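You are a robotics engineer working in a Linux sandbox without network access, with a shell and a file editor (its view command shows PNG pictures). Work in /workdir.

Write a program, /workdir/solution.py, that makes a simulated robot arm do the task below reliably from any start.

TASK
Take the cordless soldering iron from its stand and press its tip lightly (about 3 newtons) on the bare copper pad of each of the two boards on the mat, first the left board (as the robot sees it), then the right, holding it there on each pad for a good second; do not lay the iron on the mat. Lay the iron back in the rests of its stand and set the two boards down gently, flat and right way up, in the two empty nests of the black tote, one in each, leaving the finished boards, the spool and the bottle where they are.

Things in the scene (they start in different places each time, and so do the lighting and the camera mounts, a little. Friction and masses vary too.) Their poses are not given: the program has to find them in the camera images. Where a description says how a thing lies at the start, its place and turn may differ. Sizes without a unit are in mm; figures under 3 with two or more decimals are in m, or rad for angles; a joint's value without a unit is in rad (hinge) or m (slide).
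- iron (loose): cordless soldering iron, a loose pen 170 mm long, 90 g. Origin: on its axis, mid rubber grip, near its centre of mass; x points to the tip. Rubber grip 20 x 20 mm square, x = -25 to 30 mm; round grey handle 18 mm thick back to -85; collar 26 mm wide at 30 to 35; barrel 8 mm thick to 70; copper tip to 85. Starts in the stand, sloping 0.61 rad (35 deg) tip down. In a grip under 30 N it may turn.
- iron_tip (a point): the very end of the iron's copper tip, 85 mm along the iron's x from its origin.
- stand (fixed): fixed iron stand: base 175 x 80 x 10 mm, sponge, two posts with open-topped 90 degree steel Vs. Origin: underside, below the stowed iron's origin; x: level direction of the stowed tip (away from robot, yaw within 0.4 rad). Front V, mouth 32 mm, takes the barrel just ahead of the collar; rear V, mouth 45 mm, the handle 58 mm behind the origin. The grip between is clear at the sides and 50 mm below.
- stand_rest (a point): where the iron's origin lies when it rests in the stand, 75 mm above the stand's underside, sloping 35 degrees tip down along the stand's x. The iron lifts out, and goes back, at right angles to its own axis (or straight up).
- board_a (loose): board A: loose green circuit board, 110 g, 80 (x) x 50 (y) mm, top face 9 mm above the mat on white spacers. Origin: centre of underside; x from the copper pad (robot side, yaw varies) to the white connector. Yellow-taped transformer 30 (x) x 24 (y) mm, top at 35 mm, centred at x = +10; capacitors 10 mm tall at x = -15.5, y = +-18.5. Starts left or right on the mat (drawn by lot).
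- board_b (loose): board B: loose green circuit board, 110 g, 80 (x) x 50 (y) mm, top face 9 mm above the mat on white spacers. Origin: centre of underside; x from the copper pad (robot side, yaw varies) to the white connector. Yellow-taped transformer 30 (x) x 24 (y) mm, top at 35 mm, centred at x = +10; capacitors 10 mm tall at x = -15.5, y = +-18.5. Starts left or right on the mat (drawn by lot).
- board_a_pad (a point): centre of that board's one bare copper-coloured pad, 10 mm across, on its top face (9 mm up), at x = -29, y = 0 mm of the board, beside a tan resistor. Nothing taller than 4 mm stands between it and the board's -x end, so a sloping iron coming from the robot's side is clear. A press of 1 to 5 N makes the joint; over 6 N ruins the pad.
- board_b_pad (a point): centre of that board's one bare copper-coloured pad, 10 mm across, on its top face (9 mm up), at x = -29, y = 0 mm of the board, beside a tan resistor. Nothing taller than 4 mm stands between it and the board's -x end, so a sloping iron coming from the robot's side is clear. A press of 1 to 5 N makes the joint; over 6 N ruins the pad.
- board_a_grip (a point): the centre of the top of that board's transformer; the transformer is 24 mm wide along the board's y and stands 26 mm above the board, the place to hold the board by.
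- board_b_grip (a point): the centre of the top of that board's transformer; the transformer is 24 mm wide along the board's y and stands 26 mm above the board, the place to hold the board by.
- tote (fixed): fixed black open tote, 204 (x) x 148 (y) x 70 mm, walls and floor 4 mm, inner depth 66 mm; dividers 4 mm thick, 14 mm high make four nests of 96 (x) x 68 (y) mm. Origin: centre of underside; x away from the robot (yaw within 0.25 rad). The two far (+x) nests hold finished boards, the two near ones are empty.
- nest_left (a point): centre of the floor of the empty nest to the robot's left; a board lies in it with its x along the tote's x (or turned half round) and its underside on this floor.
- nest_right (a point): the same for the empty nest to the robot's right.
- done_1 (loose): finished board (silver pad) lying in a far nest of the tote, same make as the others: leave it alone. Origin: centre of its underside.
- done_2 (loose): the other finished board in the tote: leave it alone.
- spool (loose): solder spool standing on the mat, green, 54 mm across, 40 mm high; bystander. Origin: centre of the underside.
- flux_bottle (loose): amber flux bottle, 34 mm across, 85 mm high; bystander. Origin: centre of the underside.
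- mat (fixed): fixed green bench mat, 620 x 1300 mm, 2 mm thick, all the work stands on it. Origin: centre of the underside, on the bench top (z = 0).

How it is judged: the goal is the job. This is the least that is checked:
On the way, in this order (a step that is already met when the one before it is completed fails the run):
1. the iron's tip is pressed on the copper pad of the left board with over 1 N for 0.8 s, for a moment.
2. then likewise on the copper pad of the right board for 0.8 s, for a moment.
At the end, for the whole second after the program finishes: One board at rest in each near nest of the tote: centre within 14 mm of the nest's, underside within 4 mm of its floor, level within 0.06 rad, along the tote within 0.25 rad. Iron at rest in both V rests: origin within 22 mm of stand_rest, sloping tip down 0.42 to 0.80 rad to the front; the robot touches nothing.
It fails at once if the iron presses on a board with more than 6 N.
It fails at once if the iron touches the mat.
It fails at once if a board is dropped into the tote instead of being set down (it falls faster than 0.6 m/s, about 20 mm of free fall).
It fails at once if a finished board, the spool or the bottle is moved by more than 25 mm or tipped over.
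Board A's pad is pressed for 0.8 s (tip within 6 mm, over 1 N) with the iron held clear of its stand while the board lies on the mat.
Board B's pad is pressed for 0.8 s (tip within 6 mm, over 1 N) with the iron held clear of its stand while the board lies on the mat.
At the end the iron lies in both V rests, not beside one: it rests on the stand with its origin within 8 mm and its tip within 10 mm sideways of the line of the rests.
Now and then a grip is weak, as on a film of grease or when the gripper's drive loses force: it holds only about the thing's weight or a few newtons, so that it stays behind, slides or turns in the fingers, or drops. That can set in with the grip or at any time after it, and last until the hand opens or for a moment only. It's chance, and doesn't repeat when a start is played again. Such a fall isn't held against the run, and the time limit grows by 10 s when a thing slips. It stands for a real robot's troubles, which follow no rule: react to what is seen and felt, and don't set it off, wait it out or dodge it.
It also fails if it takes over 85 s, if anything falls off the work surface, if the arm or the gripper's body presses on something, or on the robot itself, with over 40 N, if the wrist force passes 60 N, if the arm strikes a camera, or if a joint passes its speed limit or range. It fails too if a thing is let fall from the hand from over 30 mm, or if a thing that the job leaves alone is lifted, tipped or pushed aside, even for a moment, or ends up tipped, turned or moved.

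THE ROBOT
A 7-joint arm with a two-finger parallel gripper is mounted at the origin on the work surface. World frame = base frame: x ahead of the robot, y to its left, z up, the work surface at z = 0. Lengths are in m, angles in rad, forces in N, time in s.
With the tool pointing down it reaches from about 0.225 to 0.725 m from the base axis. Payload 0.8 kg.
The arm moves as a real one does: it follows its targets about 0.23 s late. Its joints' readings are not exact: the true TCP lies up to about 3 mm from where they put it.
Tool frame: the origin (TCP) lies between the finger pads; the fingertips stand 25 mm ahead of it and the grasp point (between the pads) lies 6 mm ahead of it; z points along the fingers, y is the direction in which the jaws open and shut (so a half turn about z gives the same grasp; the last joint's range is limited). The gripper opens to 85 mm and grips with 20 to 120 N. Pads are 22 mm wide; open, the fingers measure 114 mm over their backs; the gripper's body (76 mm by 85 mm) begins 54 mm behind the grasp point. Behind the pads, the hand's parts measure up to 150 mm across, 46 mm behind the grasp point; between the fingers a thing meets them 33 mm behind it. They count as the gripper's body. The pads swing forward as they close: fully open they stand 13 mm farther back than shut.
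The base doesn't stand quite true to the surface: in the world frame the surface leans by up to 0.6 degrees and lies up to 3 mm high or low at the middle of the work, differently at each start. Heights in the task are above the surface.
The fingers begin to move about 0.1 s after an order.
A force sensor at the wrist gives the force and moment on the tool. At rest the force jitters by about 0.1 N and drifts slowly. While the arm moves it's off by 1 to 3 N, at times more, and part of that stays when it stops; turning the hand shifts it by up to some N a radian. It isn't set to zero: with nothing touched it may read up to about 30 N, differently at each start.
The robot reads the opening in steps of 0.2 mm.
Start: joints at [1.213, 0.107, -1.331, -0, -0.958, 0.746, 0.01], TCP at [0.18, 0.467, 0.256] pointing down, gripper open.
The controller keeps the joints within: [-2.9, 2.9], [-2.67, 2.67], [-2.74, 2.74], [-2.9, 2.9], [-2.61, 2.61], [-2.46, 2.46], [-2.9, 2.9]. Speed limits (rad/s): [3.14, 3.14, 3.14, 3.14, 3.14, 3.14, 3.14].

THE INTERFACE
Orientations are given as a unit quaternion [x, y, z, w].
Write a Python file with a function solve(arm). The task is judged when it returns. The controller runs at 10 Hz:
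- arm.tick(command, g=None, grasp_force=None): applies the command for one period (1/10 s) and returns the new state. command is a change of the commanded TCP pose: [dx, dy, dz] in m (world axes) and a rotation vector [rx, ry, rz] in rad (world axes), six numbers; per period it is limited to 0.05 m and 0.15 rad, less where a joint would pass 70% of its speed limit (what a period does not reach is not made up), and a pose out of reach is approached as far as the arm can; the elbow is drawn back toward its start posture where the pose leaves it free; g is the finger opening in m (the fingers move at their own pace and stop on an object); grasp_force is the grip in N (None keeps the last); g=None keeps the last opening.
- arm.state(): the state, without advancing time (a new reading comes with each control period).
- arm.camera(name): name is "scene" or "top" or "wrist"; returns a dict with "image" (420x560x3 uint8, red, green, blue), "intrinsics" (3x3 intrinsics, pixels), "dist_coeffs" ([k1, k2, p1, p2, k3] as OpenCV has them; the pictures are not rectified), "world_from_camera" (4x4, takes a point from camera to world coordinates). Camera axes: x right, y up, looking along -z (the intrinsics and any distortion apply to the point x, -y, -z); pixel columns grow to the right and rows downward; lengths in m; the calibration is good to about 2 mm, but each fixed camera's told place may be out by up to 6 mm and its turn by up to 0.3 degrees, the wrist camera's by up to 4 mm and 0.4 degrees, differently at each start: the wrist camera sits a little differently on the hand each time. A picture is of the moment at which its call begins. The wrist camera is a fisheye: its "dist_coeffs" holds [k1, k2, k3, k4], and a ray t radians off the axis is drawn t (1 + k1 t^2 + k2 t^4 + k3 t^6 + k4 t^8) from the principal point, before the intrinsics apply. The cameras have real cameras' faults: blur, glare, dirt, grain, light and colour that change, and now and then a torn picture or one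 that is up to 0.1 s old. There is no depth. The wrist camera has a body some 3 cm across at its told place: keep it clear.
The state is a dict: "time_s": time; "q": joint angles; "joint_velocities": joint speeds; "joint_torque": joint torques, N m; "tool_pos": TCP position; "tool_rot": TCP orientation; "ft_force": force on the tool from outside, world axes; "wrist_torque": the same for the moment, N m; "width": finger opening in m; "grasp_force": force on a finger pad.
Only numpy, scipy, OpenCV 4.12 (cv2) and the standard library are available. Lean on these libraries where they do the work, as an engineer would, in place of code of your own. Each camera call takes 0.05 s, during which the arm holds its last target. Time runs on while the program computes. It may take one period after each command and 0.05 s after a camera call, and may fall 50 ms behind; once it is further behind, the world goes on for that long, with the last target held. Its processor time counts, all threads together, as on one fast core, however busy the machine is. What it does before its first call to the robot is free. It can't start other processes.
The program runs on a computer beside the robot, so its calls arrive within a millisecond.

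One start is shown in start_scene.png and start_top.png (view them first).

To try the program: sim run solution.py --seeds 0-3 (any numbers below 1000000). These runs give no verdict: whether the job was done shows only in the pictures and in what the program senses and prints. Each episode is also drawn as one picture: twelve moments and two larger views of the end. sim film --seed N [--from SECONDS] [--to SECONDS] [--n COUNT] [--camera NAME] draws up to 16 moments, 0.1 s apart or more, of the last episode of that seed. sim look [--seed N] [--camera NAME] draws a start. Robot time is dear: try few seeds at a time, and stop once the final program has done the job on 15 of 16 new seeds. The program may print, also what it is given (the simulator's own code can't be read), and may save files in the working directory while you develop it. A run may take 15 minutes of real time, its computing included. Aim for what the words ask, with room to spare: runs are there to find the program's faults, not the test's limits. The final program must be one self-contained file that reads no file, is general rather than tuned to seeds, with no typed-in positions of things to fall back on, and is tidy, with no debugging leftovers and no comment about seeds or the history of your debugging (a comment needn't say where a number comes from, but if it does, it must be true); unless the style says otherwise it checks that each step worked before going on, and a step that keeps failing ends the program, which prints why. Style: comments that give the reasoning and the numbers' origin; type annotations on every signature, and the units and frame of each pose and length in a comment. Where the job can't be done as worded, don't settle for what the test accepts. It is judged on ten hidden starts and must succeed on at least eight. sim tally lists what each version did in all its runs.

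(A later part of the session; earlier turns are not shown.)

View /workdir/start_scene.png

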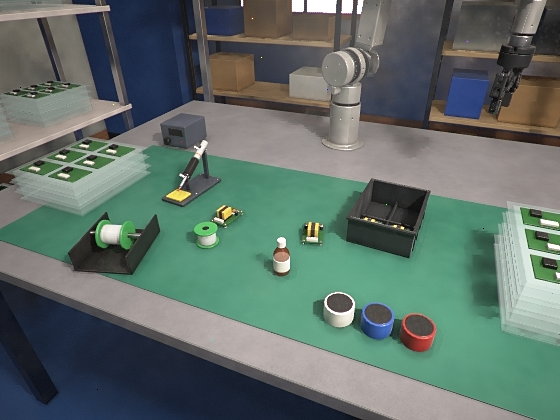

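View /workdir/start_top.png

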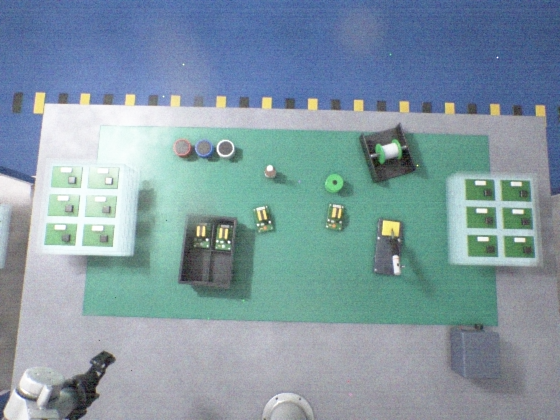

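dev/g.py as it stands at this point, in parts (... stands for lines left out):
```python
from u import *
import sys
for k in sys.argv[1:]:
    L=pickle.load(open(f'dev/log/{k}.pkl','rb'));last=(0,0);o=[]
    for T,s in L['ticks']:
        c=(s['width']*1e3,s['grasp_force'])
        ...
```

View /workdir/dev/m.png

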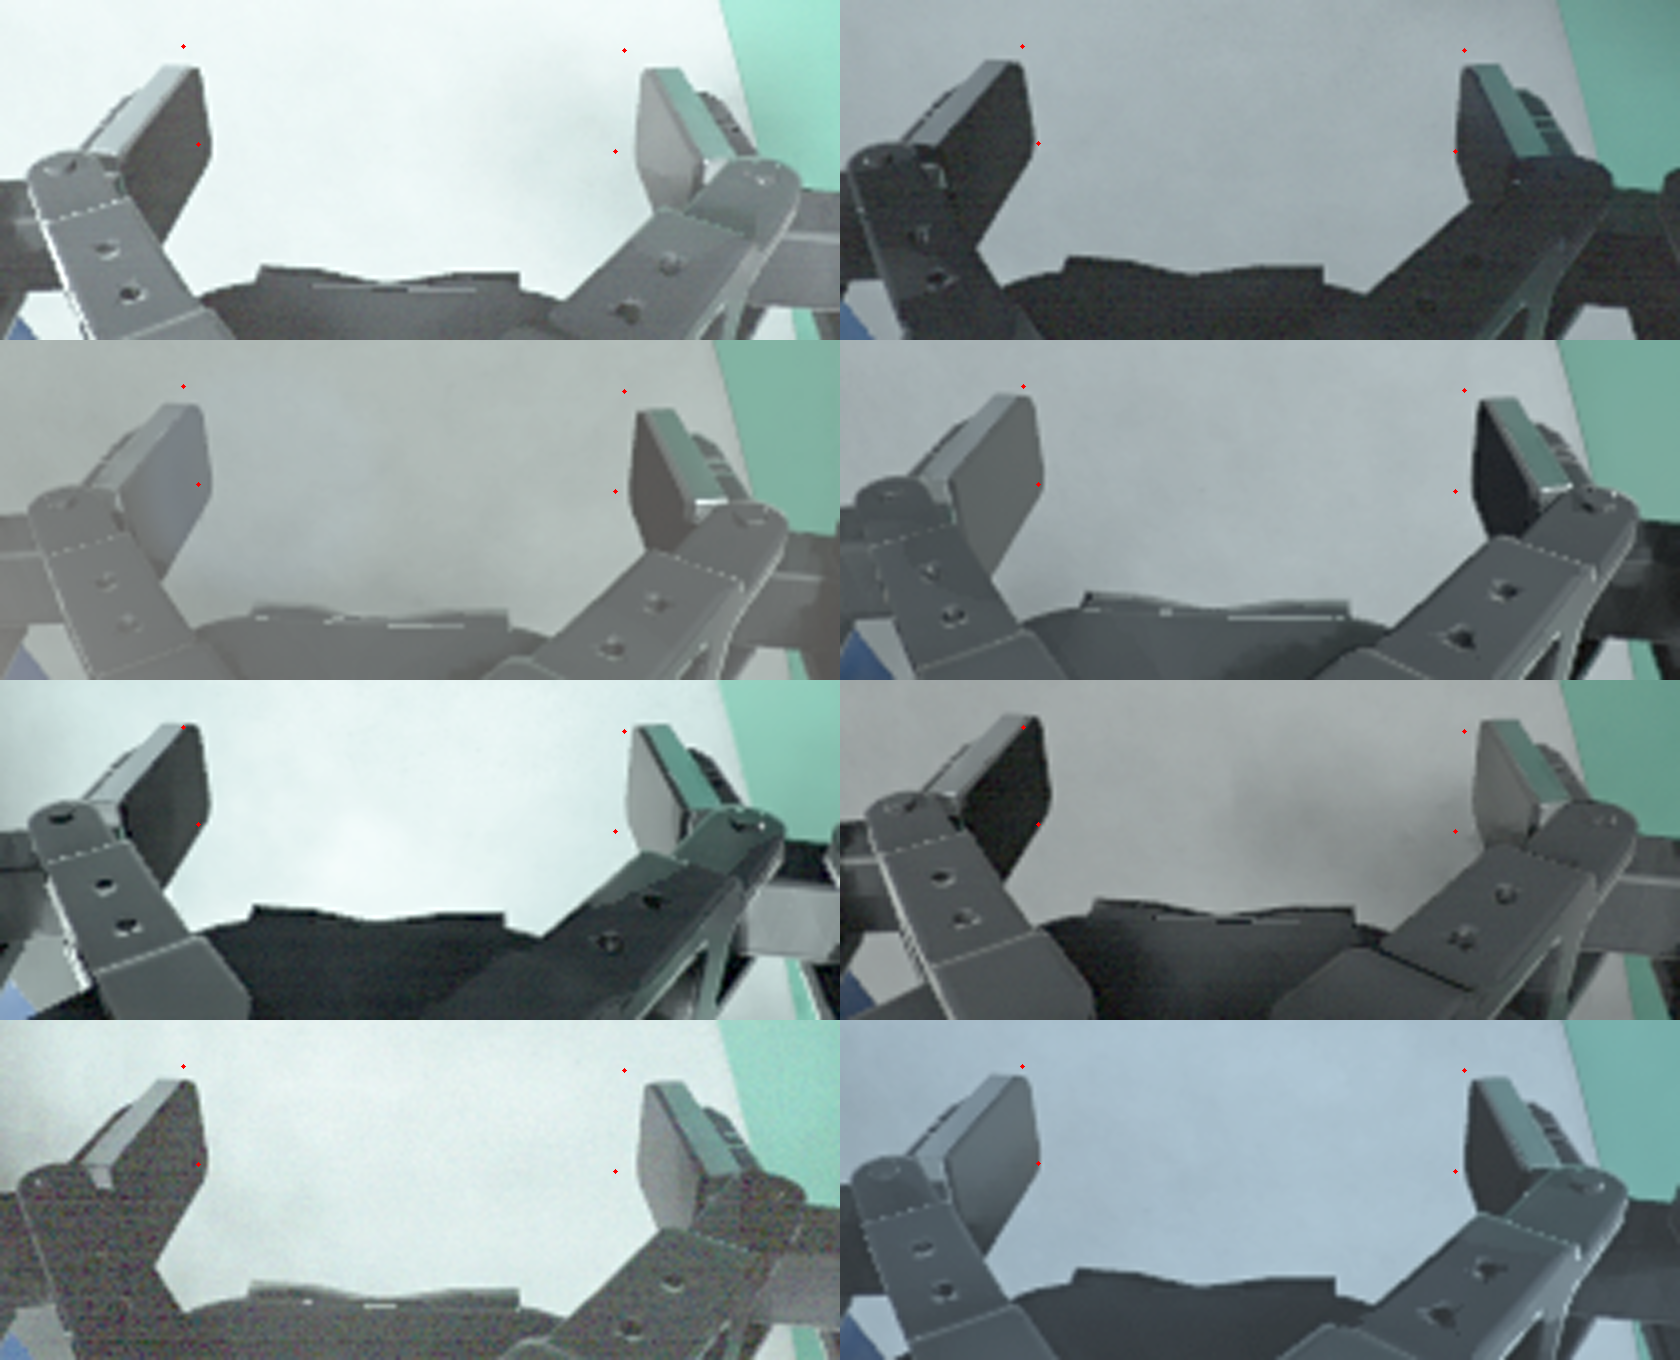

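```bash
cd /workdir; python3 - <<'E'
s=open('solution.py').read()
s=s.replace('''    box((-25, 30), (-10, 10), (-10, 10), BLACK),
    rod((30, 35), (13, 13), BLACK),''','''    Part(np.array([(x, a * y, b * z) for x in (-25, 30) for y, z in ((10, 7.5), (7.5, 10))  # bevelled
                   for a in (-1, 1) for b in (-1, 1)]) / 1000, BLACK),
    rod((30, 35), (12.5, 12.5), BLACK),''').replace("rod((70, 85), (3, 0.8), COPPER)","rod((70, 85), (3.2, 0.9), COPPER)").replace("STEEL = (105, 120, 115)","STEEL = (115, 122, 122)")
s=s.replace('''    ends = np.r_[0, np.cumsum(np.linalg.norm(flat_spans, axis=1))]
''','''    density = 1 + (thing.cross_weight - 1) * (1 - np.abs(unit(spans) @ thing.frame[:3, 0]))
    ends = np.r_[0, np.cumsum(np.linalg.norm(flat_spans, axis=1) * density)]
''').replace('''other than the mat
''','''other than the mat
    cross_weight: float = 1.0  # how much more its edges across x count: a slender thing has few
''')
open('solution.py','w').write(s)
E
cat > dev/a.py <<'E'
from w import *
import time
for k,ids in ((631196,(5,6,7,8)),(631196,(10,11,12,13,14,15,17)),(7776484,(6,7,8,9,10,11,13)),(19198263,(5,6,7,9,10,12)),(2565118,(6,7,8,10,12))):
    L=pickle.load(open(f'dev/log/{k}.pkl','rb'));held=None
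    last={}
    for x in L['fits'][:8]: last[x[0]+str(x[2][1,3]>0)]=x
    beh=[Thing(n,STAND if 'stand' in n else BOARD,x[2]) for n,x in last.items() if 'tote' not in n]
    for i in ids:
        s=Shot(**L['shots'][i][0]);st=L['shots'][i][1]
        T=pose(st['tool_pos']);T[:3,:3]=R.from_quat(st['tool_rot']).as_matrix()
        D=lambda f:np.r_[difference(held,np.linalg.inv(T)@f)*1000,(apply(np.linalg.inv(T)@f,TIP)-apply(held,TIP))*1000][[0,1,2,4,6,8]].round(1)
        if held is None:
            held=IRON_IN_HAND
            th=Thing('i',IRON,T@held,(.002,.002,.002,.005,.01,.01),beh,4);q=refine(th,[s],(4,2.5,2.5));print(k,'ref',round(q,2),D(th.frame));held=np.linalg.inv(T)@th.frame;continue
        t=time.process_time()
        th=Thing('i',IRON,T@held,(.0002,.0003,.0002,.001,.001,.003),beh,4);q0=refine(th,[s],(2.5,))
        th=Thing('i',IRON,T@held,(.004,.0003,.004,.002,.1,.003),beh,4)
        pv=pose((0,0,.012))
        G=[T@pv@pose((0,0,z),pitch=a)@np.linalg.inv(pv)@held for z in (0,.004,.008,.012) for a in (-.1,0,.1)]
        tr=[replace(th,frame=g) for g in G];q=[refine(x,[s],(4,2.5,2.5)) for x in tr]
        o=np.argsort(q)[::-1]
        print(' ',i,'stay %.2f'%q0,'local %.2f'%q[1],D(tr[1].frame),*['| %.2f %s'%(q[j],D(tr[j].frame)) for j in o[:2]],'%.2f'%(time.process_time()-t))
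E
python3 dev/a.py
```

```text
631196 ref 0.81 [-0.3  0.2  0.5  1.4 -0.3  0.4]
  6 stay 0.50 local 0.81 [ 0.2  0.   3.1 63.7  3.2 -1.4] | 0.87 [ -1.4  -0.1   9.6 108.6   3.5   1.7] | 0.87 [-1.  -0.1  8.  96.9  3.4  1. ] 0.61
  7 stay 0.45 local 0.64 [ 0.1 -0.   3.4 50.8  2.4 -0.2] | 0.72 [ -1.3  -0.    8.9 116.1   3.9   0.5] | 0.70 [ -0.8  -0.    6.7 101.7   3.8  -0.7] 0.60
  8 stay 0.58 local 0.89 [ 0.2  0.   3.1 81.1  3.9 -2.7] | 0.91 [ -1.2  -0.1   8.7 119.1   4.1   0. ] | 0.91 [ -1.   -0.1   8.1 112.    3.9   0. ] 0.56
631196 ref 0.78 [0.2 0.1 0.6 1.8 0.3 0.5]
  11 stay 0.81 local 0.84 [-0.5  0.   1.7 31.1  1.  -0.5] | 0.85 [-0.6  0.   2.2 40.4  1.3 -0.7] | 0.84 [-0.9 -0.   3.3 27.9  0.5  1.4] 0.58
  12 stay 0.59 local 0.68 [-0.6 -0.   2.3 16.5  0.1  1.1] | 0.72 [ -1.9  -0.2   7.8 -16.   -2.7   8.9] | 0.72 [ -1.   -0.1   4.4 -30.3  -2.5   6.5] 0.56
  13 stay 0.67 local 0.69 [-0.6  0.   2.3 19.9  0.3  0.9] | 0.74 [-1.9 -0.1  6.9 52.5  0.6  3.2] | 0.71 [-1.7 -0.1  6.5 41.5  0.2  3.6] 0.58
  14 stay 0.85 local 0.89 [-0.3 -0.1  0.8 29.6  1.1 -1.3] | 0.89 [-0.3 -0.1  0.8 29.6  1.1 -1.3] | 0.87 [-0.5 -0.1  1.8 20.1  0.5  0.4] 0.52
  15 stay 0.86 local 0.82 [-0.2 -0.1  1.  -2.2 -0.3  1.2] | 0.87 [ -0.1  -0.1   0.6 -19.7  -1.    2. ] | 0.86 [-0.8 -0.1  3.  14.7 -0.1  2. ] 0.53
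  17 stay 0.92 local 0.86 [-0.4 -0.   1.3 11.6  0.2  0.5] | 0.92 [-0.6 -0.1  2.4 13.9  0.   1.4] | 0.90 [-0.2 -0.   0.9  5.3  0.   0.5] 0.60
7776484 ref 0.58 [-0.7  0.6  0.1  1.2 -0.6  0.1]
  7 stay 0.70 local 0.90 [-0.8 -0.   2.2 70.8  2.5 -2.8] | 0.92 [-1.7 -0.1  5.8 96.5  2.7 -1.1] | 0.91 [-1.3 -0.1  4.4 91.7  2.8 -2.2] 0.65
  8 stay 0.73 local 0.88 [-0.8 -0.   2.1 65.8  2.3 -2.6] | 0.88 [-1.7 -0.1  5.9 94.5  2.6 -0.8] | 0.88 [-0.8 -0.   2.1 65.8  2.3 -2.6] 0.62
  9 stay 0.68 local 0.79 [-0.8 -0.1  2.4 57.6  1.9 -1.7] | 0.82 [-1.5 -0.1  4.9 89.2  2.6 -1.5] | 0.81 [-2.1 -0.2  7.7 87.2  1.9  1.4] 0.62
  10 stay 0.71 local 0.86 [-0.7 -0.1  2.1 69.3  2.5 -2.8] | 0.90 [-1.  -0.1  2.9 79.2  2.7 -2.8] | 0.88 [-1.1 -0.1  3.6 62.5  1.8 -0.8] 0.63
  11 stay 0.71 local 0.93 [-0.8 -0.1  2.3 63.7  2.2 -2.3] | 0.94 [-1.1 -0.1  3.5 65.3  1.9 -1.1] | 0.93 [-1.4 -0.1  4.5 83.8  2.4 -1.5] 0.64
  13 stay 0.68 local 0.89 [-0.7 -0.   2.  75.   2.7 -3.3] | 0.93 [-1.6 -0.1  5.6 96.1  2.7 -1.3] | 0.93 [-1.2 -0.1  3.9 86.1  2.7 -2.3] 0.61
19198263 ref 0.92 [-0.1 -0.4  0.5  0.4 -0.1  0.5]
  6 stay 0.88 local 0.91 [-0.4  0.   1.2 16.9  0.4  0. ] | 0.91 [-0.4  0.   1.2 16.9  0.4  0. ] | 0.91 [-0.8 -0.   2.7 24.1  0.4  1. ] 0.64
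  7 stay 0.90 local 0.85 [-0.5 -0.   1.2  9.5  0.   0.5] | 0.91 [-1.5 -0.1  5.6 28.3 -0.1  3.6] | 0.90 [-1.2 -0.1  4.3 24.2 -0.   2.7] 0.64
  9 stay 0.83 local 0.86 [-0.4 -0.1  1.2 10.5  0.1  0.5] | 0.89 [-1.1 -0.1  4.  27.9  0.2  2. ] | 0.88 [-0.9 -0.1  3.1 23.6  0.2  1.4] 0.72
  10 stay 0.89 local 0.86 [-0.4 -0.   1.3  7.2 -0.1  0.8] | 0.94 [-0.6 -0.   1.7 12.8  0.1  0.8] | 0.93 [-1.4 -0.1  5.6 27.3 -0.1  3.7] 0.71
  12 stay 0.88 local 0.89 [-0.2 -0.   0.9  5.   0.   0.5] | 0.94 [-0.5 -0.   2.1  8.7 -0.1  1.4] | 0.93 [-0.7 -0.1  2.8 20.7  0.3  1.4] 0.51
2565118 ref 0.77 [ 0.  -0.2  1.  -1.3 -0.1  1.1]
  7 stay 0.82 local 0.87 [-0.2 -0.1  0.4  4.7 -0.   0.1] | 0.88 [-0.4 -0.1  1.3  6.3 -0.1  0.9] | 0.88 [-0.8 -0.2  2.8 17.   0.   1.6] 0.54
  8 stay 0.83 local 0.87 [-0.3 -0.1  0.5  1.6 -0.2  0.4] | 0.92 [-0.6 -0.1  1.9  9.9 -0.1  1.2] | 0.91 [-0.4 -0.1  1.   8.8  0.   0.4] 0.53
  10 stay 0.89 local 0.84 [-0.4 -0.1  0.8  9.4  0.1  0.1] | 0.90 [-0.7 -0.1  2.  21.4  0.3  0.5] | 0.88 [-1.5 -0.2  5.2 34.7  0.1  2.8] 0.61
  12 stay 0.89 local 0.86 [-0.3 -0.1  0.6  8.7  0.1  0. ] | 0.89 [-1.1 -0.2  3.6 26.1  0.2  1.7] | 0.89 [-0.2 -0.1  0.3  1.5 -0.1  0.2] 0.60
```

```bash
cd /workdir; python3 - <<'E'
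s=open('solution.py').read()
s=s[:s.index('# ---------------------------------------------------------------- moving')]
s=s.replace('''    camera: Array  # m, world
    clear''','''    camera: Array  # m, world
    tool: Array  # the TCP at that moment; m, world
    clear''')
s=s.replace('''def mask_hand(shot: Shot, tool: Array, opening: float) -> None:
    """Blanks the hand, at a pose (m, world) and opening (m), in a wrist shot's clear picture."""''','''def mask_hand(shot: Shot, opening: float) -> None:
    """Blanks the hand, at an opening (m), in a wrist shot's clear picture."""''').replace("np.linalg.inv(shot.camera) @ tool,","np.linalg.inv(shot.camera) @ shot.tool,")
s=s.replace('''def fit(views: list[tuple[Thing, list[Shot]]], reaches: Vector = (4, 2.5, 1.5),
''','''def fit(views: list[tuple[Thing, list[Shot]]], reaches: Vector,
''').replace('''seen in their wrist shots.

''','''seen in their wrist shots.

    The edges are sought anew for each of the reaches (pixels).
''')
s=s.replace('''def search_bench(''','''def refine(thing: Thing, shots: list[Shot], reaches: Vector = (4, 2.5, 2)) -> float:
    """Fits one thing in place and returns the share of its outline that was found."""
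    return fit([(thing, shots)], reaches)[0][0]


def best_fit(thing: Thing, shots: list[Shot], guesses: list[Array]) -> float:
    """As refine(), from the five most promising of many guesses at the pose (m, world)."""
    def promise(guess: Array) -> float:
        """Share of the outline that has its edge within 2 pixels at a pose (m, world)."""
        edges = [find_edges(shot, replace(thing, frame=guess), 4) for shot in shots]
        near = sum(np.sum(np.abs(misfit(e, guess, s.camera, s.intrinsics[0, 0])) < 2) for e, s in zip(edges, shots))
        return near / (sum(e.sought for e in edges) + 20)  # the 20 counts against a mostly hidden pose

    trials = [replace(thing, frame=guess) for guess in sorted(guesses, key=promise)[-5:]]
    shares = [refine(trial, shots, (6, 4, 2.5, 2)) for trial in trials]
    thing.frame = trials[int(np.argmax(shares))].frame
    return max(shares)


def search_bench(''')
s=s.replace('''def advanced(''','''def apart(first: Array, second: Array) -> tuple[float, float]:
    """Distance (m) and angle (rad) between two poses in the same frame."""
    change = difference(first, second)
    return float(np.linalg.norm(change[:3])), float(np.linalg.norm(change[3:]))


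def advanced(''')
s+='''# ---------------------------------------------------------------- moving

PERIOD = 0.1  # s, of the controller
ACROSS, UPDOWN = 0.35, 0.2  # m/s
TURN_RATE = 1.35  # rad/s, under the controller's 1.5 so that no part of a command is cut off
WEAK = 18.0  # N on a pad; the gripper's lightest proper grip is 20


class Robot:
    """The arm with absolute targets, its hand and its cameras."""

    def __init__(self, arm: Any) -> None:
        self.arm = arm
        told = np.asarray(arm.camera("wrist")["world_from_camera"])
        self.state = arm.state()
        self.target = self.tool  # the commanded TCP pose; m, world
        self.tool_from_camera = np.linalg.inv(self.tool) @ told  # as told; m, tool frame
        self.mount = np.zeros(3)  # correction to that place; m, camera frame
        self.weak_periods = 0  # for how long the pads have felt less than a proper grip
        self.faltered = False  # whether they have done so at all since this was last cleared

    @property
    def tool(self) -> Array:
        """The TCP pose as read (m, world)."""
        result = pose(self.state["tool_pos"])
        result[:3, :3] = Rotation.from_quat(self.state["tool_rot"]).as_matrix()
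        return result

    @property
    def lift(self) -> float:
        """Upward force (N) on the tool, with the sensor's unknown offset."""
        return float(self.state["ft_force"][2])

    @property
    def opening(self) -> float:
        """Gap (m) between the pads."""
        return float(self.state["width"])

    @property
    def weak(self) -> bool:
        """Whether the grip has been weak for more than a moment."""
        return self.weak_periods >= 3

    def step(self, target: Array | None = None, opening: float | None = None, force: float | None = None) -> None:
        """One period, with a new target (m, world), opening (m) or grip (N) where given."""
        target = self.target if target is None else target
        self.state = self.arm.tick(difference(self.target, target), opening, force)
        self.target = target
        self.weak_periods = self.weak_periods + 1 if self.state["grasp_force"] < WEAK else 0
        self.faltered |= self.weak_periods > 0

    def move(self, goal: Array, speed: float = ACROSS, opening: float | None = None,
             stop: Callable[[], bool] | None = None) -> bool:
        """Leads the target straight to a goal (m, world) at a speed (m/s); False if stop() cut in."""
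        start, way = self.target, difference(self.target, goal)
        distance, angle = apart(start, goal)
        periods = int(np.ceil(max(distance / speed, angle / TURN_RATE, PERIOD) / PERIOD))
        # Two boxes convolved are a trapezoid. Its ramp keeps the acceleration under about 0.9 m/s^2.
        ramp = min(4, 1 + int(max(distance / 0.009, angle / 0.04) / periods))
        profile = np.convolve(np.ones(periods), np.ones(ramp))
        for share in np.cumsum(profile) / profile.sum():
            self.step(advanced(start, share * way), opening)
            if stop and stop():
                return False
        return True

    def settle(self, tolerance: float = 0.0015) -> bool:
        """Waits until the TCP is within a tolerance (m) of its target; False if it stops elsewhere."""
        for count in range(15):
            before = self.tool
            distance, angle = apart(before, self.target)
            if max(distance, 0.2 * angle) < tolerance:  # an angle counts as it shows 0.2 m away
                return True
            self.step()
            distance, angle = apart(before, self.tool)
            if count >= 3 and max(distance, 0.2 * angle) < 0.0002:
                break
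        return False

    def rise(self, z: float, stop: Callable[[], bool] | None = None) -> bool:
        """Goes straight up to height z (m, world) if lower; False if stop() cut in."""
        if self.target[2, 3] > z - 0.003:
            return True
        # The joints break loose one by one, and a brisk start swings the hand 4 mm sideways.
        self.step(shifted(self.target, 0.0015 * UP))
        return self.move(at_height(self.target, z), UPDOWN, stop=stop)

    def travel(self, goal: Array, z: float, opening: float | None = None,
               stop: Callable[[], bool] | None = None) -> bool:
        """Goes to stand over a goal (m, world), no lower than z (m, world); False if stop() cut in."""
        if not self.rise(z, stop):
            return False
        goal = at_height(goal, max(z, self.target[2, 3]))
        yaws = yaw_of(self.target), yaw_of(goal)
        if abs(yaws[1] - yaws[0]) > 2.8:  # the short way round might cross the last joint's stop
            if not self.move(hand_down(self.target[:3, 3], sum(yaws) / 2), stop=stop):
                return False
        return self.move(goal, ACROSS, opening, stop)

    def descend(self, goal: Array, stop: Callable[[], bool] = lambda: False) -> bool:
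        """Goes down to a goal (m, world) through what should be free air; False if stop() cut in."""
        start, before = self.target, self.lift

        def blocked() -> bool:
            """Whether the hand is pushed back by far more than the 3 N that moving shows."""
            return self.lift - before > 10

        if self.move(goal, UPDOWN, stop=lambda: blocked() or stop()):
            self.settle()
        if blocked():
            self.step(self.tool)
            self.move(start, UPDOWN)
            raise Setback("something was in the way going down")
        return not stop()

    def touch_down(self, depth: float, force: float = 1.5, speed: float = 0.008) -> bool:
        """Sinks at a speed (m/s) until pushed back with a force (N); False if not within depth (m).

        The arm yields by about 1 mm for 4 N, so at such speeds its lag adds only a few newtons.
        """
        zero = self.lift
        touched = not self.move(shifted(self.target, -depth * UP), speed, stop=lambda: self.lift - zero > force)
        self.step(at_height(self.target, self.tool[2, 3]))
        return touched

    def grip(self, opening: float, force: float) -> None:
        """Orders an opening (m) and grip (N), and waits until the fingers are there or have stopped."""
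        for count in range(20):
            before = self.opening
            self.step(opening=opening, force=force)
            stopped = count >= 2 and abs(self.opening - before) < 0.0003  # they start a period late
            if stopped or abs(self.opening - opening) < 0.001:
                return

    def shoot(self, name: str = "wrist") -> Shot:
        """The median of three pictures, which drops a torn one and thins the grain."""
        frames = [self.arm.camera(name) for _ in range(3)]
        a, b, c = (frame["image"] for frame in frames)
        image, middle = np.clip(c, np.minimum(a, b), np.maximum(a, b)), frames[1]
        told = np.asarray(middle["world_from_camera"])
        shot = Shot(image, np.asarray(middle["intrinsics"]), np.asarray(middle["dist_coeffs"]),
                    told, self.tool, np.ones(image.shape[:2], np.uint8))
        if name == "wrist":
            shot = replace(shot, camera=told @ pose(self.mount), tool=told @ np.linalg.inv(self.tool_from_camera))
            mask_hand(shot, self.opening)
        return shot


# ---------------------------------------------------------------- the job

TRIES = 5
# TCP heights (m, world). At HIGH the fingertips clear the stowed iron's handle (0.135). At CARRY a
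# held board or tip, 43 or 54 mm under the TCP, clears the tote's rim (0.072).
HIGH, CARRY = 0.17, 0.145
IRON_GRIP, BOARD_GRIP = 80.0, 60.0  # N; the press twists the iron with 3 N x 72 mm
IRON_OPENING, BOARD_OPENING = 0.046, 0.042  # m: 13 mm and 6 mm free on each side
PRESS = 3.0  # N

# The hand is upright when the iron slopes as in its stand; the tip then lies almost straight under
# the wrist camera. The pads take it 3 mm toward the handle, which is the end that sinks in a weak
# grip, and 3 mm deeper than the grasp point, as far as the palm safely allows. m, tool frame.
IRON_IN_HAND = pose((0, 0, 0.003), roll=np.pi) @ pose(pitch=IRON_SLOPE) @ pose((0.003, 0, 0))
# The jaws close along the board's length: the knuckles stand 32 mm outside the pads, and the tote's
# wall is 58 mm from the transformer's middle that way but only 34 mm across. With the TCP 8 mm over
# the transformer the pads cover 15 mm of it and stay above the connector. m, board frame.
BOARD_GRASPS = [hand_down(TRANSFORMER_TOP + 0.008 * UP, yaw) for yaw in (np.pi / 2, -np.pi / 2)]

# Doubts, as in Thing, of a held thing: the pads leave it free only in their own plane.
IRON_PLAY = (0.004, 0.0003, 0.003, 0.002, 0.1, 0.003)
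BOARD_PLAY = (0.001, 0.004, 0.004, 0.04, 0.01, 0.01)

SEEN = 0.42  # share of an outline that must be found; a true fit gives 0.5 to 0.9


def insist(what: str, step: Callable[..., None], *arguments: Any) -> None:
    """Repeats a step until it works; too many setbacks end the job."""
    for _ in range(TRIES):
        try:
            return step(*arguments)
        except Setback as setback:
            print(f"{what}: {setback}")
    raise Failure(f"{what} went wrong {TRIES} times")


@dataclass
class Hold:
    """How a thing sits in the hand."""
    first: Array  # its pose when gripped; m, tool frame
    frame: Array  # its pose as last measured; m, tool frame
    opening: float  # m, when gripped
    play: Vector  # doubt of the pose, as in Thing
    sound: bool = True  # False once it has shown that it should be set down and gripped afresh

    @property
    def slipped(self) -> bool:
        """Whether it has moved, so that its depth in the picture is good to a few mm only."""
        return self.frame is not self.first or not self.sound


class Job:
    """What is known of the bench, and the steps of the work."""

    tote: Thing
    stand: Thing
    iron: Thing
    boards: list[Thing]  # left, right

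    def __init__(self, arm: Any) -> None:
        self.robot = Robot(arm)
        self.hold: Hold | None = None
        self.lost: set[str] = set()  # names of things not seen lying still since they were gripped

    def run(self) -> None:
        """The whole job."""
        insist("finding the things", self.find_things)
        self.survey()
        for board in self.boards:
            insist(f"soldering the {board.name}", self.solder, board)
        insist("stowing the iron", self.put_iron_away)
        for board in reversed(self.boards):  # the right one is nearer to the stand
            insist(f"packing the {board.name}", self.pack, board)

    # ------------------------------------------------------------ looking

    def find_things(self) -> None:
        """Rough poses, good to about 10 mm, from the top camera while the arm is out of its view."""
        shot, found = self.robot.shoot("top"), []
        for name, parts, most_yaw in (("tote", TOTE, 0.2), ("stand", LOADED_STAND, 0.3),
                                      ("board", BOARD, 0.8), ("board", BOARD, 0.8)):
            score, thing = search_bench(shot, name, parts, np.arange(-most_yaw, most_yaw + 0.1, 0.2), found)
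            if score < 0.45:  # true matches give 0.55 to 0.85
                raise Setback(f"the top camera shows no {name}")
            found.append(thing)
        self.tote, self.stand, *self.boards = found
        self.sort_boards()

    def sort_boards(self) -> None:
        """Puts the boards in order, and names them, by their world y."""
        self.boards.sort(key=lambda board: -board.frame[1, 3])
        self.boards[0].name, self.boards[1].name = "left board", "right board"

    def look(self, tolerance: float = 0.0015) -> Shot:
        """A wrist shot once the hand is within a tolerance (m) of rest, so a late picture does no harm."""
        if not self.robot.settle(tolerance) and self.hold is None:
            # A free hand that rests elsewhere shows where the controller's target really is.
            self.robot.target = self.robot.tool
        return self.robot.shoot()

    def inspect(self, thing: Thing, yaw: float, z: float, tolerance: float = 0.001) -> Shot:
        """Measures a thing from above: hand at a yaw (rad) and height z (m, world); tolerance as in look()."""
        # Where the TCP stands from the thing (m, tool frame); the later ones get round a glare spot.
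        for offset in ((-0.035, 0, 0), (-0.08, 0.05, 0), (-0.02, -0.06, 0)):
            self.robot.move(hand_down((*thing.frame[:2, 3], z), yaw) @ pose(offset))
            shot, seen = self.look(tolerance), replace(thing)
            _, guess = search(Plan.around(shot, thing, 0.03, 0.8), thing, (-0.06, 0, 0.06))
            if best_fit(seen, [shot], [guess @ pose(yaw=turn) for turn in (-0.05, 0, 0.05)]) > SEEN:
                thing.frame = seen.frame
                return shot
            z = HIGH
            self.robot.rise(z)
        raise Failure(f"the wrist camera cannot make out the {thing.name}")

    def survey(self) -> None:
        """Measures everything closely, and with it where the wrist camera truly sits.

        Neighbouring views give heights by parallax, and a quarter turn of the hand shows the
        camera's offset across it. Its offset along the fingers stays unknown, but it shifts the
        iron, the boards and the tote alike, so it cancels wherever one is set on another.
        """
        left, right = self.boards
        # The first reading held up to 10 mm of sag, so wait for full rest and take the target anew.
        at_tote = self.inspect(self.tote, np.pi / 2, HIGH, tolerance=0.0)
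        at_left = self.inspect(left, np.pi / 2, 0.125)  # open fingers pass 25 mm over the bottle
        at_right = self.inspect(right, 0.0, 0.16)  # and from here over the iron's handle
        at_stand = self.inspect(self.stand, yaw_of(self.stand.frame), HIGH)
        _, self.robot.mount = fit([(self.tote, [at_tote, at_left]), (left, [at_left, at_right]),
                                   (right, [at_left, at_right, at_stand]), (self.stand, [at_right, at_stand])],
                                  (5, 2.5, 1.5), mount_doubt=0.003)
        self.sort_boards()
        self.stand.parts = STAND
        self.iron = Thing("iron", IRON, self.stand.frame @ STOWED, behind=[self.stand, *self.boards], cross_weight=4)

    # ------------------------------------------------------------ holding

    def close_on(self, thing: Thing, width: float, force: float, play: Vector) -> None:
        """Grips a thing of some width (m) with a force (N), and notes its pose in the hand."""
        robot, before = self.robot, self.robot.opening
        robot.grip(0.0, force)
        felt, opening = robot.state["grasp_force"], robot.opening
        missed = abs(opening - width) > 0.004  # the pads give 1 to 2 mm
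        if missed or felt < WEAK:
            self.release(before)
            if missed:
                self.lost.add(thing.name)
            raise Setback(f"the fingers closed to {opening * 1000:.0f} mm with {felt:.0f} N")
        held = np.linalg.inv(robot.tool) @ thing.frame
        self.hold, robot.faltered = Hold(held, held, opening, play), False
        self.lost.add(thing.name)

    def release(self, opening: float) -> None:
        """Opens the fingers to an opening (m)."""
        self.robot.grip(opening, BOARD_GRIP)
        self.hold = None

    def hand_empty(self) -> bool:
        """Whether the fingers have closed further than the held thing would let them."""
        return self.robot.opening < self.hold.opening - 0.005

    def grip_failing(self) -> bool:
        """Whether the held thing is gone, or the pads feel that it may go."""
        return self.hand_empty() or self.robot.weak

    def feel_grip(self, thing: Thing) -> None:
        """Notes where the held thing is and whether its grip is weak; calls the step off if it is gone."""
        thing.frame = self.robot.tool @ self.hold.frame
        if self.hand_empty():
            self.hold = None
            raise Setback(f"the {thing.name} slipped out of the fingers")
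        self.hold.sound &= not self.robot.weak

    def see_in_hand(self, thing: Thing, shot: Shot) -> None:
        """Measures the held thing in a shot and brings the hold up to date."""
        hold, expected = self.hold, shot.tool @ self.hold.frame
        seen = replace(thing, frame=expected, doubt=hold.play)
        share = refine(seen, [shot])
        distance, angle = apart(expected, seen.frame)
        if share < 0.5 or distance > 0.005 or angle > 0.1:
            # Too far for one fit. Between flat pads it can only slide, and turn about the jaws' axis.
            pivot = pose((0, 0, 0.010))
            guesses = [shot.tool @ pivot @ pose((0, 0, z), pitch=turn) @ np.linalg.inv(pivot) @ hold.first
                       for z in (0, 0.006, 0.012) for turn in np.arange(-0.4, 1.45, 0.1)]
            other = replace(seen)
            other_share = best_fit(other, [shot], guesses + [seen.frame])
            if other_share > share + 0.08:
                seen, share = other, other_share
                distance, angle = apart(expected, seen.frame)
        thing.frame = seen.frame
        # A firm grip shows up to 3 mm and 0.04 rad, mostly along the line of sight.
        if share > SEEN and (self.robot.faltered or distance > 0.0035 or angle > 0.05):
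            hold.frame = np.linalg.inv(shot.tool) @ seen.frame
        distance, angle = apart(hold.first, hold.frame)
        hold.sound &= share > 0.3 and distance < 0.007 and angle < 0.2
        self.robot.faltered = False

    def try_grip(self, thing: Thing, opening: float) -> None:
        """Lifts the held thing 10 mm; if it doesn't come along, goes back and opens to an opening (m)."""
        robot, grasp = self.robot, self.robot.target
        robot.rise(grasp[2, 3] + 0.010)
        shot = self.look(0.003)
        self.feel_grip(thing)
        self.see_in_hand(thing, shot)
        if self.hold.slipped:
            robot.move(grasp, 0.03)
            robot.settle()
            thing.frame = grasp @ self.hold.first
            self.release(opening)
            raise Setback(f"the {thing.name} did not come along firmly")

    # ------------------------------------------------------------ the iron

    def see_iron_in_stand(self) -> bool:
        """Looks, from over the stand, whether the iron lies in both Vs."""
        rest, shot = self.stand.frame @ STOWED, self.look(0.003)
        seen = replace(self.iron, doubt=(0.005, 0.002, 0.001, 0.1, 0.01, 0.02))
        # Friction may hold it some way (m) up the slope.
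        share = best_fit(seen, [shot], [rest @ pose((-back, 0, 0)) for back in (0.0, 0.007)])
        off = np.linalg.inv(rest) @ seen.frame
        if share < SEEN or abs(off[0, 3]) > 0.012 or np.linalg.norm(off[1:3, 3]) > 0.004 or off[0, 0] < np.cos(0.06):
            return False
        self.iron.frame = rest @ pose((off[0, 3], 0, 0))
        self.lost.discard("iron")
        return True

    def find_iron(self) -> bool:
        """Finds an iron that has left the hand, wherever it fell; True if it lies in its rests."""
        robot, last_seen = self.robot, self.iron.frame
        if self.stand.clearance(last_seen[:3, 3]) == 0 and self.see_iron_in_stand():
            return True
        yaw = float(np.clip(yaw_of(last_seen), -1, 1))
        robot.travel(hand_down(last_seen[:3, 3], yaw) @ pose((-0.07, 0, 0)), HIGH, 0.085)
        first = self.look()
        # Lying on its collar and the end of its handle, its origin is 12 mm up.
        seen = replace(self.iron, frame=pose((*last_seen[:2, 3], self.stand.frame[2, 3] + 0.012)),
                       doubt=(0.01, 0.01, 0.01, 0.3, 0.2, 0.2))
        _, guess = search(Plan.around(first, seen, 0.17, 0.6), seen, np.arange(-np.pi, np.pi, 0.1))
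        robot.travel(hand_down(guess[:3, 3], yaw) @ pose((-0.07, -0.08, 0)), HIGH)
        # It may lean on something: try it higher along the first line of sight, and sloping.
        sight = first.camera[:3, 3] - guess[:3, 3]
        guesses = [shifted(guess, sight * rise / sight[2]) @ pose(pitch=slope)
                   for rise in (0, 0.01, 0.02, 0.035, 0.05) for slope in np.arange(-0.6, 0.9, 0.2)
                   if 0.085 * abs(np.sin(slope)) < rise + 0.012]
        if best_fit(seen, [first, self.look()], guesses + [self.stand.frame @ STOWED]) < SEEN:
            raise Setback("the iron is not to be seen where it fell")
        self.iron.frame = seen.frame
        self.lost.discard("iron")
        return False

    def take_iron(self) -> None:
        """Grips the iron where it lies."""
        robot, iron = self.robot, self.iron
        # The pads roll the square grip level, whatever way it lies.
        iron.frame = pose(iron.frame[:3, 3], yaw_of(iron.frame), -np.arcsin(iron.frame[2, 0]))
        grasp = iron.frame @ np.linalg.inv(IRON_IN_HAND)
        # For a fallen iron, stop short so that the pads' corners stay 3 mm off what it lies on.
        ground = self.stand.frame[2, 3] + (0.010 if self.stand.clearance(grasp[:3, 3]) < 0.03 else 0.0)
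        lowest = apply(grasp, [(x, 0, fingertip_z(0.02)) for x in (-0.011, 0.011)])[:, 2].min()
        grasp = shifted(grasp, max(0.0, ground + 0.003 - lowest) * UP)
        if apart(robot.target, grasp)[0] > 0.02 or robot.opening < IRON_OPENING - 0.002:
            robot.travel(grasp, HIGH, IRON_OPENING)
        robot.descend(grasp)
        self.close_on(iron, 0.020, IRON_GRIP, IRON_PLAY)
        # The jaws have centred it; this picture is what later ones are compared with.
        shot, seen = robot.shoot(), replace(iron, doubt=(0.0005, 0.003, 0.0005, 0.005, 0.005, 0.02))
        if refine(seen, [shot]) > SEEN:
            self.hold.first = self.hold.frame = np.linalg.inv(shot.tool) @ seen.frame
        self.try_grip(iron, IRON_OPENING)

    def check_iron(self, tolerance: float) -> Shot:
        """A shot as from look(); calls the step off unless the iron is held well enough to press with."""
        self.feel_grip(self.iron)
        if self.hold.sound:
            shot = self.look(tolerance)
            self.feel_grip(self.iron)
            self.see_in_hand(self.iron, shot)
            if self.hold.sound:
                return shot
        raise Setback("the iron is loose in the fingers")

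    def pressing_pose(self, board: Thing) -> Array:
        """TCP pose (m, world) with the tip on the pad, from the board's clear end and off its neighbours."""
        neighbours = [t for t in (self.tote, self.stand, *self.boards) if t is not board]

        def on_pad(swing: float) -> Array:
            """The iron's pose (m, world), swung by an angle (rad) off the board's axis."""
            return pose(apply(board.frame, PAD), yaw_of(board.frame) + swing, IRON_SLOPE) @ pose(-TIP)

        def merit(swing: float) -> float:
            """Room (m) round fingers and handle, up to an ample 50 mm, less a little for swinging."""
            places = apply(on_pad(swing), [(0, 0, 0), (-0.04, 0, 0)])
            return min(0.05, *(t.clearance(places).min() for t in neighbours)) - 0.01 * abs(swing)

        return on_pad(max(np.linspace(-0.6, 0.6, 13), key=merit)) @ np.linalg.inv(self.hold.frame)

    def press(self, floor: float) -> float:
        """Lowers the tip on to the pad, holds 3 N for 1.3 s, and returns the mean force (N).

        The TCP goes no lower than floor (m, world). Arm, grip and board give about 4 N per mm, so
        stopping from 6 mm/s stays under 3 N, and a gain of 0.05 mm per newton and period settles
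        in half a second despite the arm's lag.
        """
        robot = self.robot
        robot.step()
        free, steady, touching = [robot.lift] * 3, [], False
        for _ in range(90):
            if not touching:  # the offset wanders, so follow it, leaving out what may be first contact
                zero = float(np.median(free[-8:-2]))
                free.append(robot.lift)
            force, z = robot.lift - zero, robot.target[2, 3]
            steady = steady + [force] if abs(force - PRESS) < 1 else []
            if len(steady) > 13:
                return float(np.mean(steady))
            if z < floor or self.grip_failing():
                break
            if touching:
                z += 0.00005 * (force - PRESS) + (0.0002 if force > 4.5 else 0.0)
            elif force > 0.7:  # 7 times the jitter; the target is 1.4 mm ahead, so take most of that back
                touching, z = True, robot.tool[2, 3] - 0.0004
            else:
                z -= 0.0006
            if force > 1.5:  # surely on the pad: sinking 2.5 mm more means that the grip gives way
                floor = max(floor, robot.tool[2, 3] - 0.0025)
            robot.step(at_height(robot.target, z))
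        self.feel_grip(self.iron)
        self.hold.sound = False
        raise Setback("the force on the tip would not hold")

    def tip_to_pad(self, board: Thing, shot: Shot) -> Array:
        """Level way (m, world) from the tip, as last measured, to the pad as a shot shows it."""
        self.see_board(board, shot)
        return (apply(board.frame, PAD) - apply(self.iron.frame, TIP))[:2]

    def solder(self, board: Thing) -> None:
        """Presses the tip on a board's pad, first gripping the iron afresh if need be."""
        robot = self.robot
        if self.hold and not self.hold.sound:
            self.lay_iron_down()
        if self.hold is None:
            if "iron" in self.lost:
                self.find_iron()
            self.take_iron()
        robot.travel(self.pressing_pose(board), CARRY, stop=self.grip_failing)
        self.see_board(board, self.check_iron(0.004))
        goal = self.pressing_pose(board)
        gap = 0.012 if self.hold.slipped else 0.007  # m; the survey's heights are good to about 2 mm
        if not robot.descend(shifted(goal, gap * UP), stop=lambda: robot.faltered):
            raise Setback("the grip faltered on the way down")
        # Tip and pad are measured in one picture, so the camera's own errors cancel.
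        aim = self.tip_to_pad(board, self.check_iron(0.0015))
        robot.move(shifted(robot.target, (*aim, 0)), 0.02)
        force = self.press(goal[2, 3] - gap - 0.002)
        shot = robot.shoot()
        robot.rise(CARRY, stop=self.hand_empty)
        self.see_in_hand(self.iron, shot)
        miss = np.linalg.norm(self.tip_to_pad(board, shot))
        if miss > 0.004:  # the pad's radius is 5 mm
            raise Setback(f"the tip stood {miss * 1000:.1f} mm off the pad's centre")
        print(f"{board.name}: held {force:.1f} N, {miss * 1000:.1f} mm from the pad's centre")

    def stowing_pose(self) -> Array:
        """TCP pose (m, world) that puts the held iron in the Vs, its collar just short of the front one."""
        held = self.hold.frame
        rest = self.stand.frame @ STOWED @ pose((-0.004 if self.hold.slipped else -0.0015, 0, 0))
        # The hand makes up at most 0.4 rad of a turn in the fingers, to stay in reach and off the
        # stand; the Vs turn the iron the rest of the way.
        turned = np.arctan2(held[2, 0], held[0, 0]) - IRON_SLOPE
        tool = pose(rest[:3, 3], yaw_of(rest), float(np.clip(-turned, -0.4, 0.4)), np.pi)
        return tool @ pose(-held[:3, 3])

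    def lay_iron_down(self) -> None:
        """Lowers the iron into the Vs until they carry it, and lets go."""
        robot, hold = self.robot, self.hold
        self.feel_grip(self.iron)
        robot.travel(self.stowing_pose(), HIGH if hold.slipped else CARRY, stop=self.hand_empty)
        self.feel_grip(self.iron)
        self.see_in_hand(self.iron, self.look(0.01))
        goal = self.stowing_pose()
        # The rear V, 58 mm back, meets an iron that still lies tip-up early.
        askew = abs(np.arcsin(-(goal @ hold.frame)[2, 0]) - IRON_SLOPE)
        gap = (0.010 if hold.slipped else 0.003) + 0.058 * askew
        robot.descend(shifted(goal, gap * UP), stop=self.hand_empty)
        self.feel_grip(self.iron)
        if askew > 0.1:
            robot.step(force=20.0)  # the lightest grip, in which 10 N on the handle turns it
        touched = robot.touch_down(gap + 0.007, 10.0 if askew > 0.1 else 1.5, 0.015 if hold.slipped else 0.008)
        # A loose iron may slide instead of pushing back; a firm one that meets nothing has missed the Vs.
        if not touched and not hold.slipped:
            hold.sound = False
            raise Setback("the iron did not meet the rests")
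        self.iron.frame = robot.tool @ hold.frame
        self.release(IRON_OPENING)

    def put_iron_away(self) -> None:
        """Leaves the iron in its stand, and sees from above that it lies there."""
        if self.hold is None and not self.find_iron():
            self.take_iron()
        if self.hold:
            self.lay_iron_down()
        self.robot.rise(HIGH)
        if not self.see_iron_in_stand():
            raise Setback("the iron does not lie in both rests")
        print("iron: back in its rests")

    # ------------------------------------------------------------ the boards

    def see_board(self, board: Thing, shot: Shot) -> bool:
        """Measures a board that should lie where it lay, give or take a nudge; False if it isn't there."""
        seen = replace(board, doubt=(0.005, 0.005, 0.0002, 0.002, 0.002, 0.1))
        if refine(seen, [shot]) < 0.5:
            _, guess = search(Plan.around(shot, board, 0.03, 0.8), board, np.linspace(-0.5, 0.5, 11))
            if best_fit(seen, [shot], [seen.frame, guess]) < SEEN:
                return False
        board.frame = seen.frame
        return True

    def find_board(self, board: Thing) -> None:
        """Finds a board that has left the hand: on the mat or in the tote, level or leaning."""
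        robot, last_seen, yaw = self.robot, board.frame, yaw_of(self.robot.target)
        others = [b.frame[:3, 3] for b in self.boards if b is not board]
        others += [apply(self.tote.frame, nest * (-1, 1, 1)) for nest in NESTS]  # the finished ones

        def free(places: Array) -> Array:
            """Whether places (m, world) are off the other boards."""
            return np.all([np.linalg.norm((places - other)[:, :2], axis=1) > 0.035 for other in others], axis=0)

        robot.travel(hand_down(last_seen[:3, 3], yaw) @ pose((-0.05, 0, 0)), CARRY, 0.085)
        first = self.look()
        seen = replace(board, frame=pose((*last_seen[:2, 3], self.tote.frame[2, 3] + 0.004)),
                       doubt=(0.01, 0.01, 0.01, 0.2, 0.2, 0.2), behind=[self.tote])
        _, guess = search(Plan.around(first, seen, 0.13, 0.7), seen, np.arange(-np.pi, np.pi, 0.15), free)
        robot.travel(hand_down(guess[:3, 3] - (0.06, 0, 0), yaw) @ pose((-0.05, 0, 0)), CARRY)
        # It may lean on a divider: try it higher along the first line of sight, and tilted.
        sight, middle = first.camera[:3, 3] - guess[:3, 3], pose((0, 0, 0.02))
        tilts = [middle @ pose(pitch=pitch, roll=roll) @ np.linalg.inv(middle)
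                 for pitch in (-0.25, 0, 0.25) for roll in (-0.35, 0, 0.35)]
        guesses = [shifted(guess, sight * rise / sight[2]) @ tilt for rise in (-0.002, 0.01, 0.022) for tilt in tilts]
        if best_fit(seen, [first, self.look()], guesses) < SEEN:
            raise Setback(f"the {board.name} is not to be seen right way up")
        board.frame = seen.frame
        self.lost.discard(board.name)

    def nest_of(self, board: Thing) -> int | None:
        """Which near nest the board, as last seen, lies flat in, if any."""
        local = np.linalg.inv(self.tote.frame) @ board.frame
        if local[2, 2] > np.cos(0.06) and abs(local[0, 0]) > np.cos(0.2):
            for index, nest in enumerate(NESTS):
                if np.linalg.norm(local[:2, 3] - nest[:2]) < 0.012 and abs(local[2, 3] - nest[2]) < 0.004:
                    return index
        return None

    def grasp_for(self, board: Thing) -> Array:
        """TCP pose (m, world) for gripping a board: of the two, the one further from the last joint's stops."""
        return min((board.frame @ grasp for grasp in BOARD_GRASPS), key=lambda g: abs(yaw_of(g) - 0.8))

    def take_board(self, board: Thing) -> None:
        """Grips a board by its transformer and lifts it to carrying height."""
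        robot, lay, grasp = self.robot, board.frame, self.grasp_for(board)
        robot.descend(grasp)
        self.close_on(board, 0.030, BOARD_GRIP, BOARD_PLAY)
        try:
            self.try_grip(board, BOARD_OPENING)
            if not robot.rise(CARRY, stop=self.grip_failing):
                self.feel_grip(board)
                self.set_board_down(board, lay)  # the way back is the shorter one
                raise Setback(f"the grip on the {board.name} went weak")
        except Setback:
            board.frame = lay  # at worst it fell straight down, so look there first
            self.lost.discard(board.name)
            raise

    def set_board_down(self, board: Thing, place: Array) -> None:
        """Lowers the held board to a place (m, world) below it, and lets go once it stands there."""
        robot, hold = self.robot, self.hold
        self.see_in_hand(board, self.look(0.01))
        goal = place @ np.linalg.inv(hold.frame)
        gap = 0.007 if hold.slipped else 0.003
        robot.descend(shifted(goal, gap * UP), stop=self.hand_empty)
        self.feel_grip(board)
        if not robot.touch_down(gap + 0.010):
            self.feel_grip(board)
            raise Setback(f"the {board.name} did not meet the floor")
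        self.release(BOARD_OPENING)
        board.frame = place

    def pack(self, board: Thing) -> None:
        """Moves a board to a free nest, and sees from above that it lies flat in it."""
        robot = self.robot
        if self.hold is None:
            if board.name not in self.lost:
                robot.travel(self.grasp_for(board), CARRY, BOARD_OPENING)
            if board.name in self.lost or not self.see_board(board, self.look(0.002)):
                self.find_board(board)
                if self.nest_of(board) is not None:
                    print(f"{board.name}: lies flat in a nest after all")
                    return
                robot.travel(self.grasp_for(board), CARRY, BOARD_OPENING)
            self.take_board(board)
        # The left nest first: then the second board need not pass over the first.
        taken = [self.nest_of(other) for other in self.boards if other is not board]
        nest = self.tote.frame @ pose(NESTS[1 if 0 in taken else 0])
        robot.travel(nest @ np.linalg.inv(self.hold.frame), CARRY, stop=self.hand_empty)
        self.feel_grip(board)
        board.behind = [self.tote]
        self.set_board_down(board, nest)
        robot.rise(CARRY)
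        seen = replace(board, doubt=(0.005, 0.005, 0.003, 0.05, 0.05, 0.1))
        if refine(seen, [self.look(0.004)]) < SEEN or self.nest_of(seen) is None:
            raise Setback(f"the {board.name} does not lie flat in its nest")
        board.frame = seen.frame
        print(f"{board.name}: in its nest, {apart(nest, seen.frame)[0] * 1000:.1f} mm from the centre")


def solve(arm: Any) -> None:
    """Does the job, or prints why it could not."""
    cv2.setNumThreads(1)  # all threads' time counts, so more of them only add overhead
    try:
        Job(arm).run()
    except Failure as failure:
        print(f"Stopped: {failure}.")
    else:
        print("Done.")
'''
open('solution.py','w').write(s)
r=open('dev/rec.py').read()
r=r.replace("        _pk.dump","""        o=[];last=(0,0)
        for T,s in L['ticks']:
            c=(s['width']*1e3,s['grasp_force'])
            if (c[1]>1.5 or last[1]>1.5) and (abs(c[0]-last[0])>.3 or abs(c[1]-last[1])>4): o.append('%.1f:w%.1f/g%.0f'%(s['time_s'],*c));last=c
        tp(' '.join(o))
        _pk.dump""")
open('dev/rec.py','w').write(r)
E
time dev/go.sh 5-8
```

```text
seed 5: ran (55.71 s, 2.11 s of it while the program computed)
  peaks : {'wrist_N': 9.4, 'joint_speed': 0.56}
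    [0.0] key 3938919
    [20.3] left board: held 3.0 N, 0.2 mm from the pad's centre
    [27.2] right board: held 2.7 N, 0.4 mm from the pad's centre
    [31.7] iron: back in its rests
    [43.0] right board: in its nest, 5.6 mm from the centre
    [54.3] left board: in its nest, 4.1 mm from the centre
    [54.3] Done.
    [54.3] 10.9:w18.8/g79 30.5:w32.1/g0 35.7:w29.0/g40 35.8:w28.6/g64 41.9:w41.1/g0 46.2:w29.0/g37 46.3:w28.4/g63 48.2:w29.8/g13 48.3:w28.6/g38 48.4:w28.0/g64 53.2:w40.9/g0
seed 6: ran (57.04 s, 1.04 s of it while the program computed)
  peaks : {'wrist_N': 11.5, 'joint_speed': 0.36}
    [0.0] key 8811565
    [20.1] left board: held 2.8 N, 0.4 mm from the pad's centre
    [26.9] right board: held 3.0 N, 0.6 mm from the pad's centre
    [31.8] iron: back in its rests
    [41.0] packing the right board: something was in the way going down
    [44.0] right board: in its nest, 3.6 mm from the centre
    [52.2] packing the left board: something was in the way going down
    [55.6] left board: in its nest, 2.9 mm from the centre
    [55.6] Done.
    [55.6] 11.1:w18.8/g79 30.6:w32.1/g0 35.7:w29.0/g38 35.8:w28.4/g63 43.0:w41.1/g0 47.2:w29.0/g38 47.3:w28.4/g63 54.6:w41.1/g0
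seed 7: ran (53.66 s, 0.76 s of it while the program computed)
  peaks : {'wrist_N': 4.56, 'joint_speed': 0.36}
    [0.0] key 4607511
    [19.5] left board: held 2.6 N, 0.2 mm from the pad's centre
    [27.0] right board: held 3.2 N, 0.2 mm from the pad's centre
    [31.5] iron: back in its rests
    [42.5] right board: in its nest, 2.3 mm from the centre
    [52.2] left board: in its nest, 2.0 mm from the centre
    [52.2] Done.
    [52.2] 11.1:w18.8/g79 30.3:w32.1/g0 35.8:w29.0/g39 35.9:w28.4/g63 41.5:w41.1/g0 45.7:w29.0/g40 45.8:w28.6/g63 51.1:w41.1/g0
seed 8: ran (53.13 s, 0.73 s of it while the program computed)
  peaks : {'wrist_N': 4.1, 'joint_speed': 0.36}
    [0.0] key 264745
    [19.4] left board: held 2.5 N, 0.1 mm from the pad's centre
    [26.3] right board: held 2.8 N, 0.1 mm from the pad's centre
    [30.8] iron: back in its rests
    [41.8] right board: in its nest, 2.1 mm from the centre
    [51.7] left board: in its nest, 1.6 mm from the centre
    [51.7] Done.
    [51.7] 10.8:w18.8/g79 29.6:w32.1/g0 34.8:w29.0/g39 34.9:w28.6/g63 40.7:w41.1/g0 45.2:w29.0/g38 45.3:w28.4/g63 50.6:w41.1/g0
4 run

real	2m9.308s
user	0m0.037s
sys	0m0.035s
```

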